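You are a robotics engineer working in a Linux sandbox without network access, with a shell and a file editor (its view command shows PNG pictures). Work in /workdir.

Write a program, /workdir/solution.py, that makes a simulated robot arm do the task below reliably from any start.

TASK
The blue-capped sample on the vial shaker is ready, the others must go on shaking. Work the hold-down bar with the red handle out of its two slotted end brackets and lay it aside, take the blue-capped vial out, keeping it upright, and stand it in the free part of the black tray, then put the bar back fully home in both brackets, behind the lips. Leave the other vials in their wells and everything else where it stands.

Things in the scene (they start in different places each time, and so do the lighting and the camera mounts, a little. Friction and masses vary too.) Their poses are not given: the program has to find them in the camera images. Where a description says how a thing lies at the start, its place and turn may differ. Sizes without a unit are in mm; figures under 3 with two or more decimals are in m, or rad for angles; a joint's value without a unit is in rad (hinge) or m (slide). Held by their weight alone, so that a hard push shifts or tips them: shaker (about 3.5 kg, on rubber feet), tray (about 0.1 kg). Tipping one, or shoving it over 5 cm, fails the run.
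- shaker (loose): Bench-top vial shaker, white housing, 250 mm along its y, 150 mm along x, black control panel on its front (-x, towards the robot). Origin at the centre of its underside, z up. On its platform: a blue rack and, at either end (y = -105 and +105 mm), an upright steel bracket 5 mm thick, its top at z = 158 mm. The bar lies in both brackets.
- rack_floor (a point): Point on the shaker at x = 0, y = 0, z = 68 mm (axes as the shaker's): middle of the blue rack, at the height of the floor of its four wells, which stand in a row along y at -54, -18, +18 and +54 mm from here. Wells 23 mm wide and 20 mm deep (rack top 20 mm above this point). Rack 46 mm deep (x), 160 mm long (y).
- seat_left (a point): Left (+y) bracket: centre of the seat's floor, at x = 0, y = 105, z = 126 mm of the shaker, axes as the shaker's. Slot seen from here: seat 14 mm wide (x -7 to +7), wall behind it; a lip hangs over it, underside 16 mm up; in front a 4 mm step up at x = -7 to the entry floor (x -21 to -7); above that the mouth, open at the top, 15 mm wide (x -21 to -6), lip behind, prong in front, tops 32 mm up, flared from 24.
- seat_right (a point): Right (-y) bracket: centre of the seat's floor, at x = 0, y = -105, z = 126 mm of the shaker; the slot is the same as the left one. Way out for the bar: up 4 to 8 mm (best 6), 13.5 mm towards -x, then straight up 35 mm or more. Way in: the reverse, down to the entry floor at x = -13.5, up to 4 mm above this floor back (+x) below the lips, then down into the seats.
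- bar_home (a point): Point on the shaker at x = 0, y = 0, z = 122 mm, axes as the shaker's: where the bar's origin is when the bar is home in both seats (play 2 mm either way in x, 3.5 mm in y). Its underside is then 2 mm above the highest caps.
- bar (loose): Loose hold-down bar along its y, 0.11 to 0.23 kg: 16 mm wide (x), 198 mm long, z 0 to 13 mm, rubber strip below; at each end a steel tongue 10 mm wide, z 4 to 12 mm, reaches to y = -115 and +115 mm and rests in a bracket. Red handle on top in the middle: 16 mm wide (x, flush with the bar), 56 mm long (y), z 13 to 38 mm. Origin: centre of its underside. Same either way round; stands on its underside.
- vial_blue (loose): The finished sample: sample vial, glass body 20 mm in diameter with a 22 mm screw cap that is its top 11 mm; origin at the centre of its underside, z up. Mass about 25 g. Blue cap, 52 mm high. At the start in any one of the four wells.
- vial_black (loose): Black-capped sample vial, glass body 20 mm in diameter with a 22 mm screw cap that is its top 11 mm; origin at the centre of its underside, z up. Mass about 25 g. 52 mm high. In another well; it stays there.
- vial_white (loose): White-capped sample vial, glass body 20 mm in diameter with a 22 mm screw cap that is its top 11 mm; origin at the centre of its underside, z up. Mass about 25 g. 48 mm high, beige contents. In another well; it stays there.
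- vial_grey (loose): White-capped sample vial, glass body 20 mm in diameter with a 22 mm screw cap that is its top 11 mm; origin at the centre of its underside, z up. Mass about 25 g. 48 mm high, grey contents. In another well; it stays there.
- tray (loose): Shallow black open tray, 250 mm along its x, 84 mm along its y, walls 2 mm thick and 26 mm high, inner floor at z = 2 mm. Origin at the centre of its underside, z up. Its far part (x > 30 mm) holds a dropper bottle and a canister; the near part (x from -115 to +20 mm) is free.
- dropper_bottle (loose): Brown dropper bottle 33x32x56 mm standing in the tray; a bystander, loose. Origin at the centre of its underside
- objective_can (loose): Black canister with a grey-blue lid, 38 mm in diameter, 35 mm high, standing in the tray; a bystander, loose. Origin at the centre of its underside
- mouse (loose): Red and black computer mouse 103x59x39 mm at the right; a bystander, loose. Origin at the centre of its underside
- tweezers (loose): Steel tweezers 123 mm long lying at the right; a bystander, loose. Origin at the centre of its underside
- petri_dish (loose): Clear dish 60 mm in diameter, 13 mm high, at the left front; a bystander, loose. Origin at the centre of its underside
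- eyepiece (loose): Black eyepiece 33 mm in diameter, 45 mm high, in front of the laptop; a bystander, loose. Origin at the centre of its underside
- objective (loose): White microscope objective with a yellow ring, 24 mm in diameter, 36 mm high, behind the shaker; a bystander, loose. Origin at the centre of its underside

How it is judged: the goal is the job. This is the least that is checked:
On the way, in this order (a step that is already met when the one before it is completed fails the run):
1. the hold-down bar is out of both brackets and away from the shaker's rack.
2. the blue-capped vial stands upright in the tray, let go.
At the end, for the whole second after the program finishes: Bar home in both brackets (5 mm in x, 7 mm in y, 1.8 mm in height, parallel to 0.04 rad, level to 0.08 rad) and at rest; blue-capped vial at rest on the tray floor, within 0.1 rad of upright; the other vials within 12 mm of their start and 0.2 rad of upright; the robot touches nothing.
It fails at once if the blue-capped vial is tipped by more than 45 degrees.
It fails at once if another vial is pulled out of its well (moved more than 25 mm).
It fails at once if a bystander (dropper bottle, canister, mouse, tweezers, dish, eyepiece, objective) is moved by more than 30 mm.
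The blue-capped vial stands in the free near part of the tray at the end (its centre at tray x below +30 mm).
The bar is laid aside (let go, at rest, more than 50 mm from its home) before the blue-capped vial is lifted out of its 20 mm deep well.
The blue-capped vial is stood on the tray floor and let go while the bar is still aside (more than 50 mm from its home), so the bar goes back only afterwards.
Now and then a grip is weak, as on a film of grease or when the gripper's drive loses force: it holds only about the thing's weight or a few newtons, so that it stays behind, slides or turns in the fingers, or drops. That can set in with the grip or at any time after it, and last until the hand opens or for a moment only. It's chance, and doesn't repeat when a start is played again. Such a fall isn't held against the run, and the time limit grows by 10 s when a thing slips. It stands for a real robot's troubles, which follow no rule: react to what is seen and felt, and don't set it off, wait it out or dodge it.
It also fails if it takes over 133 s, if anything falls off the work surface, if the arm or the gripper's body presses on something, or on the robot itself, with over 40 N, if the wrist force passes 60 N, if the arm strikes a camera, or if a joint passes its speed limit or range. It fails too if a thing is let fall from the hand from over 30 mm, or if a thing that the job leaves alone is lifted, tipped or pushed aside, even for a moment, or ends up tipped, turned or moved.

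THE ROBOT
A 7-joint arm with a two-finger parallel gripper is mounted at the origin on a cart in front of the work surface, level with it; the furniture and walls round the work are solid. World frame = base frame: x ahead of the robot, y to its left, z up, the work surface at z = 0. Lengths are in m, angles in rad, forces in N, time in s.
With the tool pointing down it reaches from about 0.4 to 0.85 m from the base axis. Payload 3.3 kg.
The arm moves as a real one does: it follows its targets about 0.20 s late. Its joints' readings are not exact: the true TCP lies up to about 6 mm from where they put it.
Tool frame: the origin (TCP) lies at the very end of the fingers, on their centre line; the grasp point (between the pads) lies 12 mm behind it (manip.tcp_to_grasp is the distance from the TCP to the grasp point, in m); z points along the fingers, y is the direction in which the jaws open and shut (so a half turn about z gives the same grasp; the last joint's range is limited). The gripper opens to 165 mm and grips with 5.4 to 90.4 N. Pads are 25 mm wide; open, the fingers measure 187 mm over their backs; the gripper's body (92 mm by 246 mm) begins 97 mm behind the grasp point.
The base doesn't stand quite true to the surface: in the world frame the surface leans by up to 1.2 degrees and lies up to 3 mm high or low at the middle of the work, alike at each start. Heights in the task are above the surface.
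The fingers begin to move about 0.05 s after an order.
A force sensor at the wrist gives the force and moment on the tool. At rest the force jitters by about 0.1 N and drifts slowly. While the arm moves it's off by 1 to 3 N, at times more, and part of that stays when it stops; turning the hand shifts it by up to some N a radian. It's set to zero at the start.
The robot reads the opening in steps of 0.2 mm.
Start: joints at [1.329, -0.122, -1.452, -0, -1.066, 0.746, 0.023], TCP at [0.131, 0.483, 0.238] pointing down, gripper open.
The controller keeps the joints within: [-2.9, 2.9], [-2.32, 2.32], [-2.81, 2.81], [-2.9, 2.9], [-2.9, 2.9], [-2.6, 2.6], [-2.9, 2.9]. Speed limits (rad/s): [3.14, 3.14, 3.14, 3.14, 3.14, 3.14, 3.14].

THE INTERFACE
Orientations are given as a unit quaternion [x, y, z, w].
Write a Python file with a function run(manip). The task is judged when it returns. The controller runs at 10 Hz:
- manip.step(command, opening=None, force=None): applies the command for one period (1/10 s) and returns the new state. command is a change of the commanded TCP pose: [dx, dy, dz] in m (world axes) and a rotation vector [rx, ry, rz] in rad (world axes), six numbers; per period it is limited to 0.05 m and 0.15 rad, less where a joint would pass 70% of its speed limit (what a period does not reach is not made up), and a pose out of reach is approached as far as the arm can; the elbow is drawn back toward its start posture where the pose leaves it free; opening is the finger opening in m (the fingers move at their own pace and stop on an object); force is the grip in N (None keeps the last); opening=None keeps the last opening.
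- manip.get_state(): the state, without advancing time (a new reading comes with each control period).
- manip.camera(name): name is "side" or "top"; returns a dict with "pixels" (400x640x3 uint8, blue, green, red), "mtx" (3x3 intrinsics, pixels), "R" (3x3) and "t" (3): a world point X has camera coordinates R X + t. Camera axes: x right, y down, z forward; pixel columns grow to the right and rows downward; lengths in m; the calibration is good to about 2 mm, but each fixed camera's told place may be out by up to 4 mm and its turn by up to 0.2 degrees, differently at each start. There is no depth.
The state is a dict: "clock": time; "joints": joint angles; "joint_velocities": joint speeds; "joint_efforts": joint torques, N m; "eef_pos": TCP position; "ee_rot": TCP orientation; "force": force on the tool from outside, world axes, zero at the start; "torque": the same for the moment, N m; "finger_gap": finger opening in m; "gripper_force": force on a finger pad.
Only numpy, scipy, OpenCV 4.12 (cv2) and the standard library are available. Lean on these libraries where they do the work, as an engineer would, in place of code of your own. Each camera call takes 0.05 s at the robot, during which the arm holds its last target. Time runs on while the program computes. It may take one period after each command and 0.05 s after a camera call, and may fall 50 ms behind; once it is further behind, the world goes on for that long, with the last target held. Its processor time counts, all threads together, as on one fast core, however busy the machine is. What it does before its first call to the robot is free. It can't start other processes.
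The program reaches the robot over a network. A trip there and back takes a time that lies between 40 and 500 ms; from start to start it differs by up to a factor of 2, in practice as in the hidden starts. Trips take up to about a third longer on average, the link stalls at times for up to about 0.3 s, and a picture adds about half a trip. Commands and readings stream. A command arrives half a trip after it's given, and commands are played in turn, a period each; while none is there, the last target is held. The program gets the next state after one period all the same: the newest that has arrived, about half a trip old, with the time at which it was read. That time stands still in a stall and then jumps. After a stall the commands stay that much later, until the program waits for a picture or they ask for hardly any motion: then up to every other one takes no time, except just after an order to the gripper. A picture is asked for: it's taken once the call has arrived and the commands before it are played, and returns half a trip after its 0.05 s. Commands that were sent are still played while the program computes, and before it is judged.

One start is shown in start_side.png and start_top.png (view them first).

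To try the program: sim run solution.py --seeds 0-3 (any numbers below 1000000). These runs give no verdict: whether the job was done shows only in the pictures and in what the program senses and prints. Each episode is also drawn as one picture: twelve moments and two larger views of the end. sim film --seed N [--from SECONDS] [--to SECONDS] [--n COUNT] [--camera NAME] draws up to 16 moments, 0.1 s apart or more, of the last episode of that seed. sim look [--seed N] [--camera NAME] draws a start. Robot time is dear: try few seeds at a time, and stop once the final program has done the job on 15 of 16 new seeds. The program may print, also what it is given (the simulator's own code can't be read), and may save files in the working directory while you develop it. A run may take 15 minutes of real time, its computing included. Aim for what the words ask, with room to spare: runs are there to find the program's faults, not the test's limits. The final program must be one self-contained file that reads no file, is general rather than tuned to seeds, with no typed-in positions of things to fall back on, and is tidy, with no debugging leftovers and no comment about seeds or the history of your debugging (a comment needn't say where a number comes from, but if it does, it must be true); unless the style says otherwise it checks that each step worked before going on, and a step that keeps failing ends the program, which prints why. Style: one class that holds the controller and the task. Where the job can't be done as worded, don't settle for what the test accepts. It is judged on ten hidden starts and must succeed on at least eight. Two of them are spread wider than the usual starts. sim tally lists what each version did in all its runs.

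View /workdir/start_side.png

View /workdir/start_top.png

```bash
cd /workdir; ls -la; sim --help; sim run --help; sim look --help; sim film --help; nproc; python3 -V; python3 -c "import matplotlib, scipy; print(scipy.__version__)"
```

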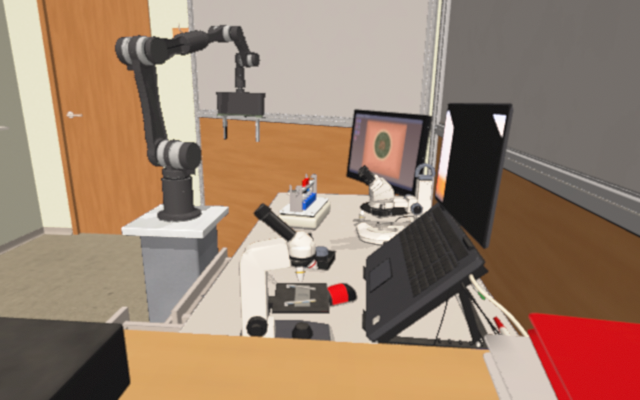

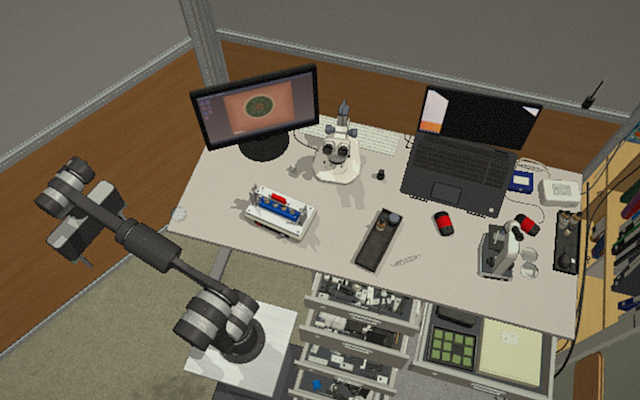

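```text
total 756
drwxr-xr-x  3 agent agent   4096 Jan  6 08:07 .
drwxr-xr-x 23 root  root    4096 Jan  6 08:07 ..
drwxr-xr-x  2 agent agent   4096 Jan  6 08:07 pics
-rw-r--r--  1 agent agent 285028 Jan  1  1970 start_side.png
-rw-r--r--  1 agent agent 473241 Jan  1  1970 start_top.png
usage: sim [-h] {run,look,film,tally} ...

positional arguments:
  {run,look,film,tally}

options:
  -h, --help            show this help message and exit
usage: sim run [-h] [--seeds SEEDS] [--film] program

positional arguments:
  program

options:
  -h, --help     show this help message and exit
  --seeds SEEDS
  --film
usage: sim look [-h] [--seed SEED] [--camera CAMERA]

options:
  -h, --help       show this help message and exit
  --seed SEED
  --camera CAMERA
usage: sim film [-h] [--seed SEED] [--from START] [--to STOP] [--n N]
                [--camera CAMERA]

options:
  -h, --help       show this help message and exit
  --seed SEED
  --from START
  --to STOP
  --n N
  --camera CAMERA
4
Python 3.13.15
Traceback (most recent call last):
  File "<string>", line 1, in <module>
    import matplotlib, scipy; print(scipy.__version__)
    ^^^^^^^^^^^^^^^^^^^^^^^^
ModuleNotFoundError: No module named 'matplotlib'
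```

```bash
cd /workdir; mkdir -p d; cat > probe.py <<'E'
import numpy as np, pickle, os, time
def run(manip):
    s=manip.get_state(); print(s, manip.tcp_to_grasp, [a for a in dir(manip) if a[0]!='_'])
    o={}
    for n in ('top','side'):
        o[n]=[manip.camera(n) for _ in range(4)]
        c=o[n][0]; print(n,c['mtx'],c['R'],-c['R'].T@c['t'], c.keys())
    print(manip.get_state()['clock'])
    k=len(os.listdir('/workdir/d'))
    pickle.dump(o,open('/workdir/d/p%d.pkl'%k,'wb'))
E
time sim run probe.py --seeds 0-1; ls d pics; time sim look --seed 2 --camera top; sim tally
```

```text
seed 0: ran (4.63 s)
  peaks (forces smoothed over 0.04 s; joint_speed as a share of its limit): {'wrist_N': 0.1, 'joint_speed': 0.0}
  printed:
    {'clock': 0.0, 'joints': array([ 1.33095698, -0.12010858, -1.45448309,  0.00177595, -1.06711517,
            0.74384781,  0.02253895]), 'joint_velocities': array([-0.00226626, -0.00011434, -0.00190156,  0.00011345,  0.00106864,
            0.00322327,  0.00050842]), 'joint_efforts': array([-2.72435069e-01, -2.27016665e+01,  2.65778427e+01, -1.22368565e+00,
            2.47797748e+00,  1.00626937e-01,  5.91299346e-03]), 'eef_pos': array([0.12902098, 0.48233486, 0.2358645 ]), 'ee_rot': array([-6.08696782e-01,  7.93400263e-01, -4.99904709e-04, -2.00015227e-03]), 'force': array([0., 0., 0.]), 'torque': array([-0.00399485, -0.00258402, -0.00600889]), 'gripper_force': 0.0, 'finger_gap': 0.16517} 0.0115 ['IKError', 'camera', 'get_state', 'step', 'tcp_to_grasp']
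    top [[518.11642625   0.         318.98909829]
     [  0.         518.11642625 195.03719228]
     [  0.           0.           1.        ]] [[ 0.28154057 -0.95945622 -0.01336674]
     [-0.84714889 -0.24199502 -0.47305092]
     [ 0.45063696  0.14450665 -0.88093369]] [-0.29878618 -0.3805202   1.81720688] dict_keys(['pixels', 'mtx', 'R', 't'])
    side [[405.29338926   0.         319.17222366]
     [  0.         405.29338926 202.24271255]
     [  0.           0.           1.        ]] [[ 0.99869039  0.04175458 -0.02956456]
     [-0.01821021 -0.24991281 -0.96809709]
     [-0.04781105  0.96736764 -0.24882516]] [ 0.63035494 -1.48843781  0.45342973] dict_keys(['pixels', 'mtx', 'R', 't'])
    3.2
seed 1: ran (4.5 s)
  peaks (forces smoothed over 0.04 s; joint_speed as a share of its limit): {'wrist_N': 0.1, 'joint_speed': 0.0}
  printed:
    {'clock': 0.0, 'joints': array([ 1.33096128, -0.12010464, -1.45448909,  0.00177167, -1.06711395,
            0.74385919,  0.02253045]), 'joint_velocities': array([-0.00191766,  0.00077099,  0.00264664,  0.00217577,  0.00136788,
            0.00141375,  0.0011914 ]), 'joint_efforts': array([-2.71586555e-01, -2.26953527e+01,  2.65808780e+01, -1.21616984e+00,
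            2.48360169e+00,  1.03051860e-01,  5.81413708e-03]), 'eef_pos': array([0.12901952, 0.48232918, 0.23585948]), 'ee_rot': array([-6.08701449e-01,  7.93396661e-01, -5.07815642e-04, -2.00668551e-03]), 'force': array([0., 0., 0.]), 'torque': array([ 0.00592964, -0.01356674,  0.00401386]), 'gripper_force': 0.0, 'finger_gap': 0.16517} 0.0115 ['IKError', 'camera', 'get_state', 'step', 'tcp_to_grasp']
    top [[518.11642625   0.         318.98909829]
     [  0.         518.11642625 195.03719228]
     [  0.           0.           1.        ]] [[ 0.25932    -0.96540223 -0.02741657]
     [-0.86143664 -0.21837189 -0.45852005]
     [ 0.43666927  0.14252106 -0.88826105]] [-0.29656569 -0.39192374  1.81412846] dict_keys(['pixels', 'mtx', 'R', 't'])
    side [[405.29338926   0.         319.17222366]
     [  0.         405.29338926 202.24271255]
     [  0.           0.           1.        ]] [[ 0.99818096  0.05715768 -0.01917722]
     [-0.00248643 -0.27878875 -0.96034923]
     [-0.06023773  0.95865001 -0.2781395 ]] [ 0.64810617 -1.48356065  0.47628982] dict_keys(['pixels', 'mtx', 'R', 't'])
    3.075
2 run
d:
p0.pkl
p1.pkl

pics:
picture: /workdir/pics/look_1.png
version 1, probe.py: 2 runs, on seeds 0-1; peak wrist force 0 N, highest fall 0 mm, largest shift of a thing to be left alone 1 mm
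The program as it stands hasn't run.

real	0m12.433s
user	0m0.028s
sys	0m0.000s

real	0m2.887s
user	0m0.021s
sys	0m0.005s
```

```bash
cd /workdir; sim run probe.py --seeds 2-11 | grep -E "^seed|^    [0-9]"; cat > v.py <<'E'
import pickle,cv2,numpy as np,sys
def proj(c,X):
    p=(np.atleast_2d(X)@c['R'].T+c['t'])@c['mtx'].T; return p[:,:2]/p[:,2:]
rows=[]
for k in range(12):
    o=pickle.load(open(f'd/p{k}.pkl','rb'))
    im=np.mean([c['pixels'] for c in o['top']],0).astype(np.uint8)
    rows.append(cv2.resize(im[140:300,210:450],None,fx=2.6,fy=2.6,interpolation=cv2.INTER_CUBIC))
cv2.imwrite('a.png',np.vstack([np.hstack(rows[i:i+3]) for i in range(0,12,3)]))
o=pickle.load(open(f'd/p0.pkl','rb'))
a=cv2.resize(o['top'][0]['pixels'][160:280,230:430],None,fx=8,fy=8,interpolation=cv2.INTER_NEAREST)
b=cv2.resize(o['side'][0]['pixels'][160:280,230:430],None,fx=8,fy=8,interpolation=cv2.INTER_NEAREST)
cv2.imwrite('b.png',np.vstack([a,b]))
for n in o: print(np.std([c['pixels'].astype(float) for c in o[n]],0,ddof=1).mean())
E
python3 v.py
```

View /workdir/a.png

View /workdir/b.png

```text
seed 2: ran (5.28 s)
    3.825
seed 3: ran (5.82 s)
    4.3583
seed 4: ran (6.87 s)
    5.3667
seed 5: ran (6.06 s)
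    4.5417
seed 6: ran (5.83 s)
    4.3417
seed 7: ran (4.88 s)
    3.45
seed 8: ran (5.99 s)
    4.525
seed 9: ran (5.09 s)
    3.6417
seed 10: ran (6.27 s)
    4.7917
seed 11: ran (4.63 s)
    3.2
2.565259629494675
0.41470490900707585
```

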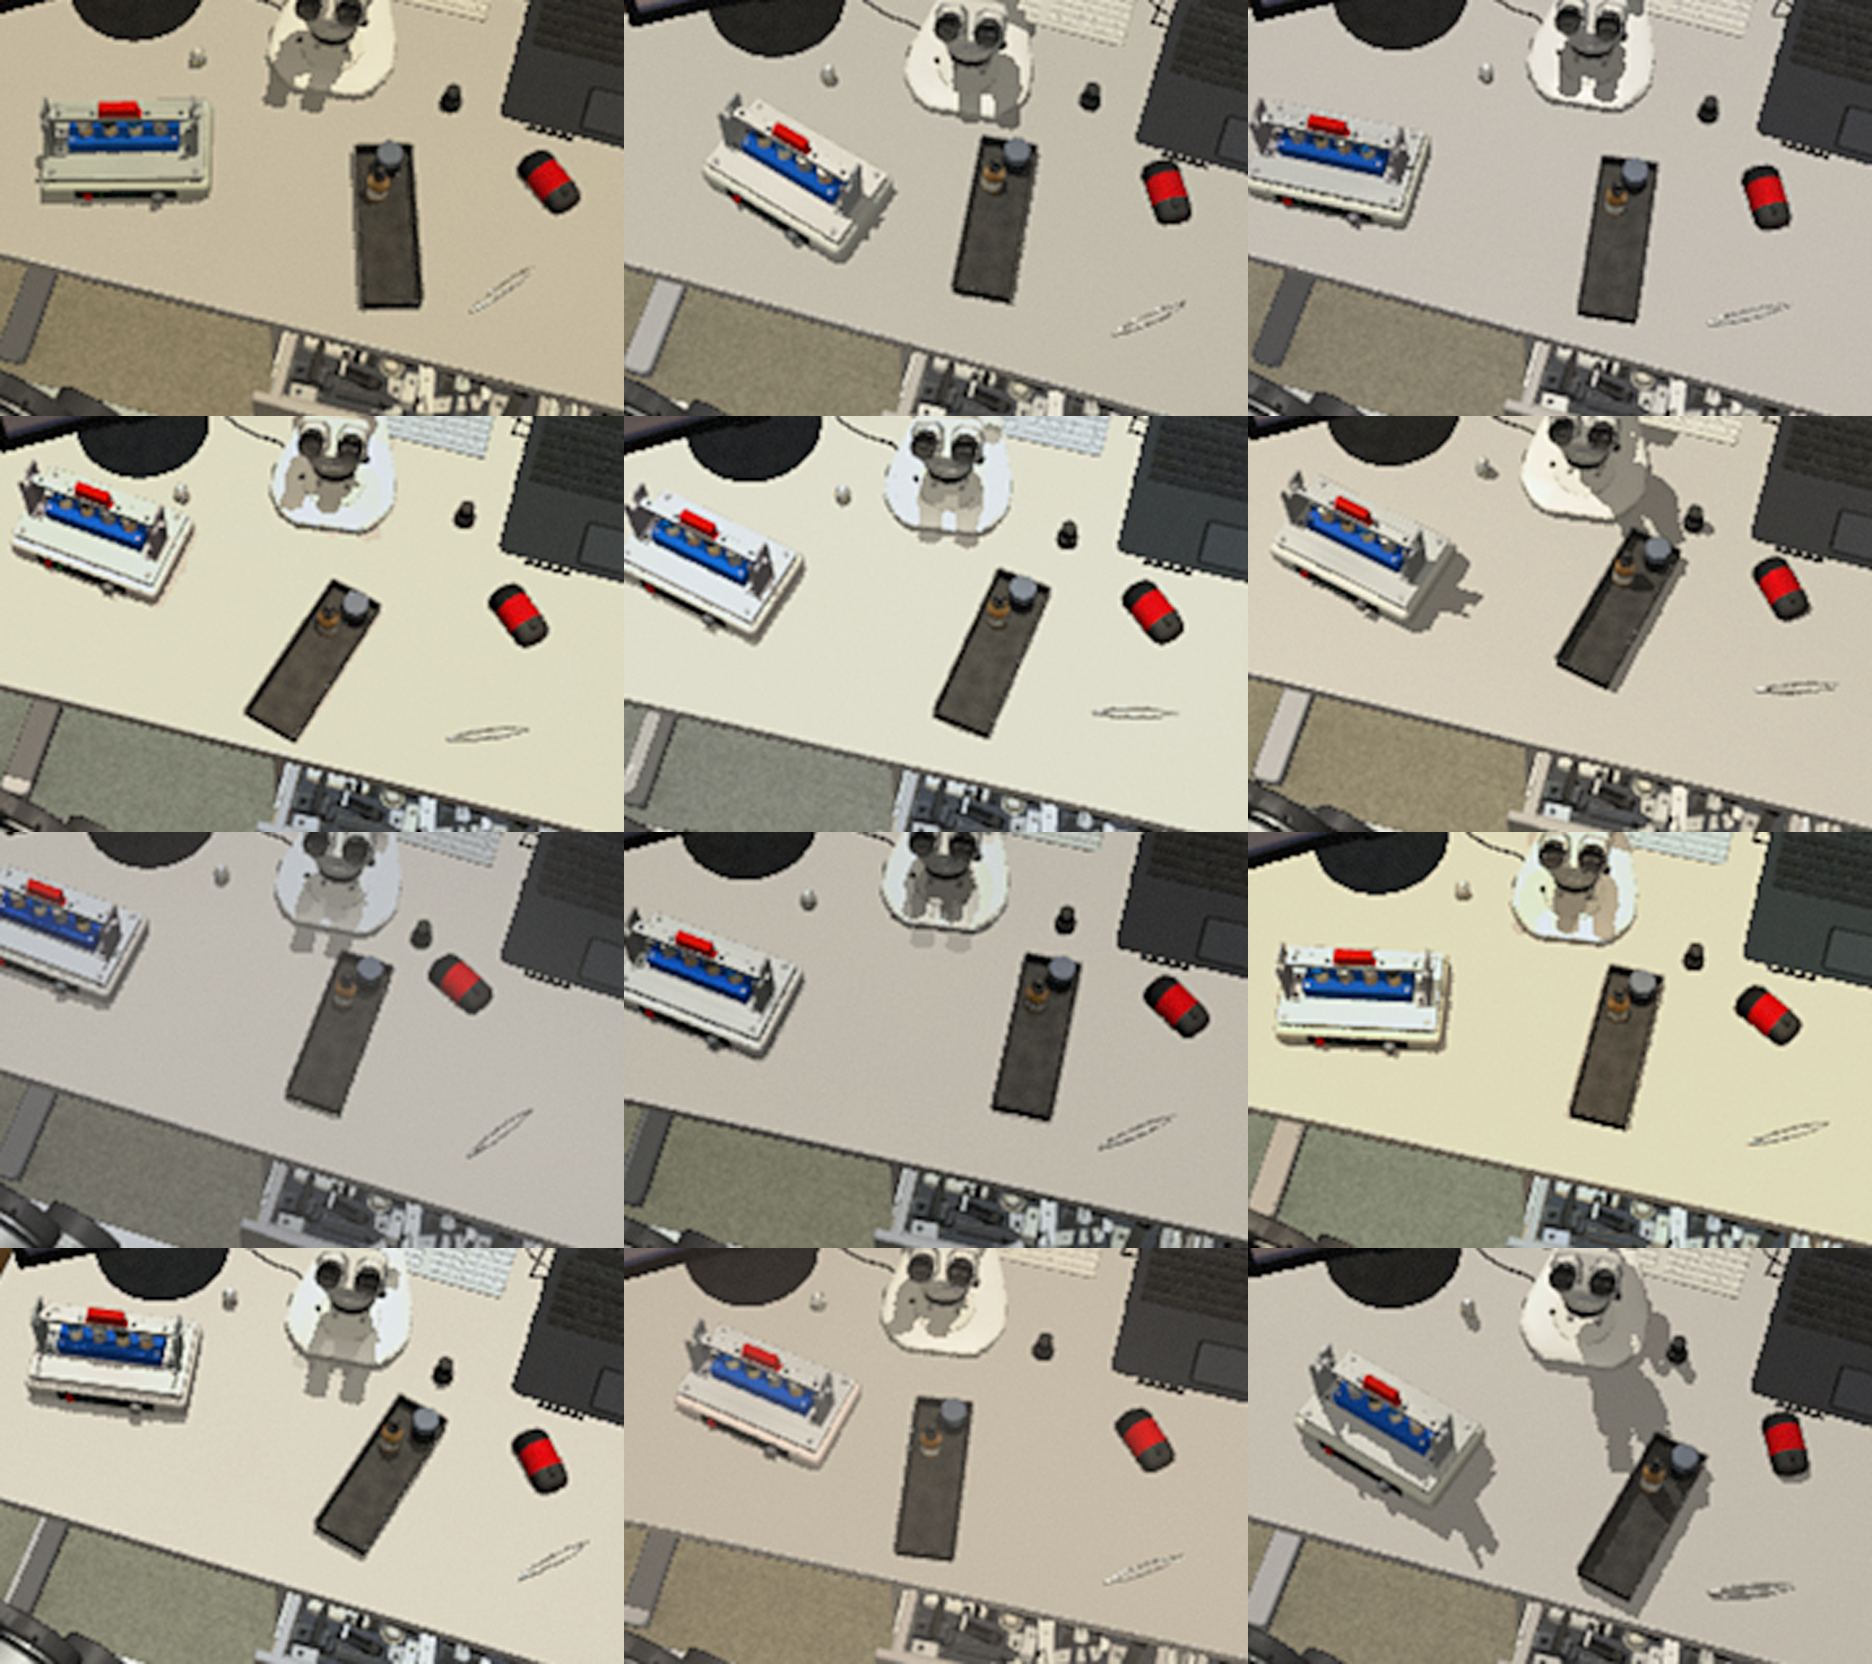

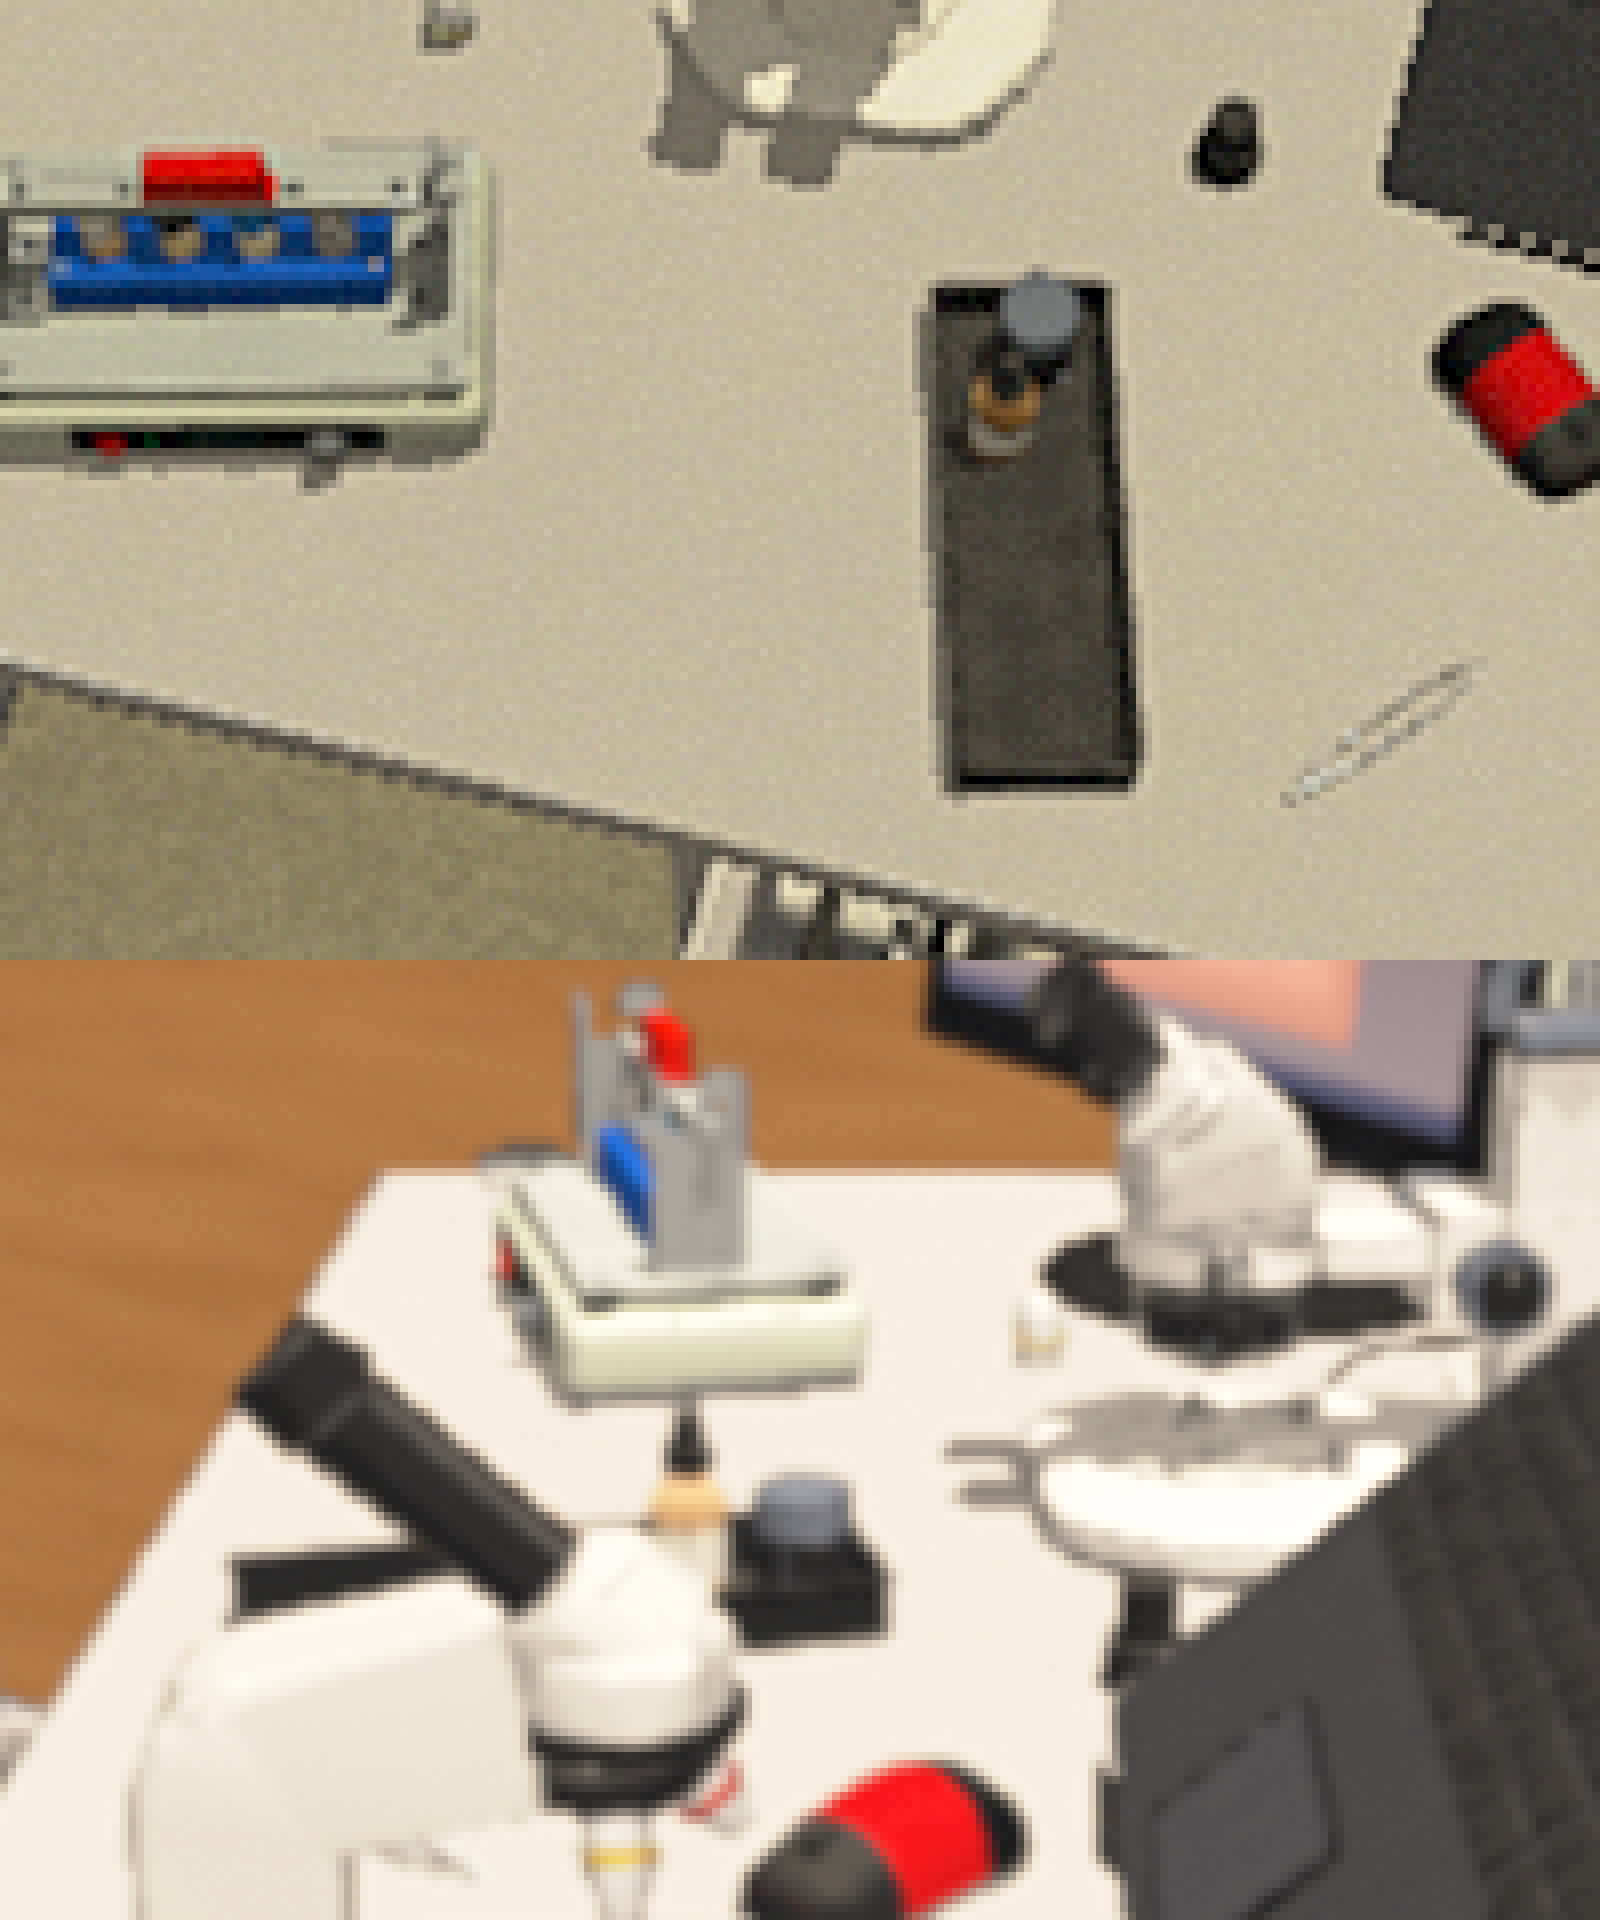

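```bash
cd /workdir; cat > u.py <<'E'
import pickle,cv2,numpy as np,sys
def proj(c,X):
    p=(np.atleast_2d(X)@c['R'].T+c['t'])@c['mtx'].T; return p[:,:2]/p[:,2:]
def load(k):
    o=pickle.load(open(f'd/p{k}.pkl','rb'))
    r={}
    for n in o:
        r[n]=dict(o[n][0]); r[n]['pixels']=np.mean([c['pixels'] for c in o[n][:2]],0).astype(np.uint8)
    return r
def ortho(c,z,x0=.25,x1=1.0,y0=-.5,y1=.65,s=.002):
    X,Y=np.meshgrid(np.arange(x1,x0,-s),np.arange(y1,y0,-s),indexing='ij')
    uv=proj(c,np.c_[X.ravel(),Y.ravel(),np.full(X.size,z)]).reshape(*X.shape,2).astype(np.float32)
    im=cv2.remap(c['pixels'],uv,None,cv2.INTER_CUBIC)
    for x in np.arange(np.ceil(x0*10)/10,x1,.1):
        for y in np.arange(np.ceil(y0*10)/10,y1,.1):
            p=(int((y1-y)/s),int((x1-x)/s)); cv2.circle(im,p,2,(0,160,0),-1)
            if abs(y)<.01: cv2.putText(im,'%.1f'%x,p,0,.4,(0,0,255))
            if abs(x-.3)<.01: cv2.putText(im,'%.1f'%y,p,0,.4,(0,255,255))
    return im
if __name__=='__main__':
    r=[ortho(load(k)['top'],0) for k in range(12)]
    cv2.imwrite('a.png',np.vstack([np.hstack(r[i:i+3]) for i in range(0,12,3)]))
    r=[cv2.resize(load(k)['side']['pixels'][150:290,230:430],None,fx=3,fy=3,interpolation=cv2.INTER_CUBIC) for k in range(12)]
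    cv2.imwrite('b.png',np.vstack([np.hstack(r[i:i+3]) for i in range(0,12,3)]))
E
python3 u.py
```

View /workdir/a.png

View /workdir/b.png

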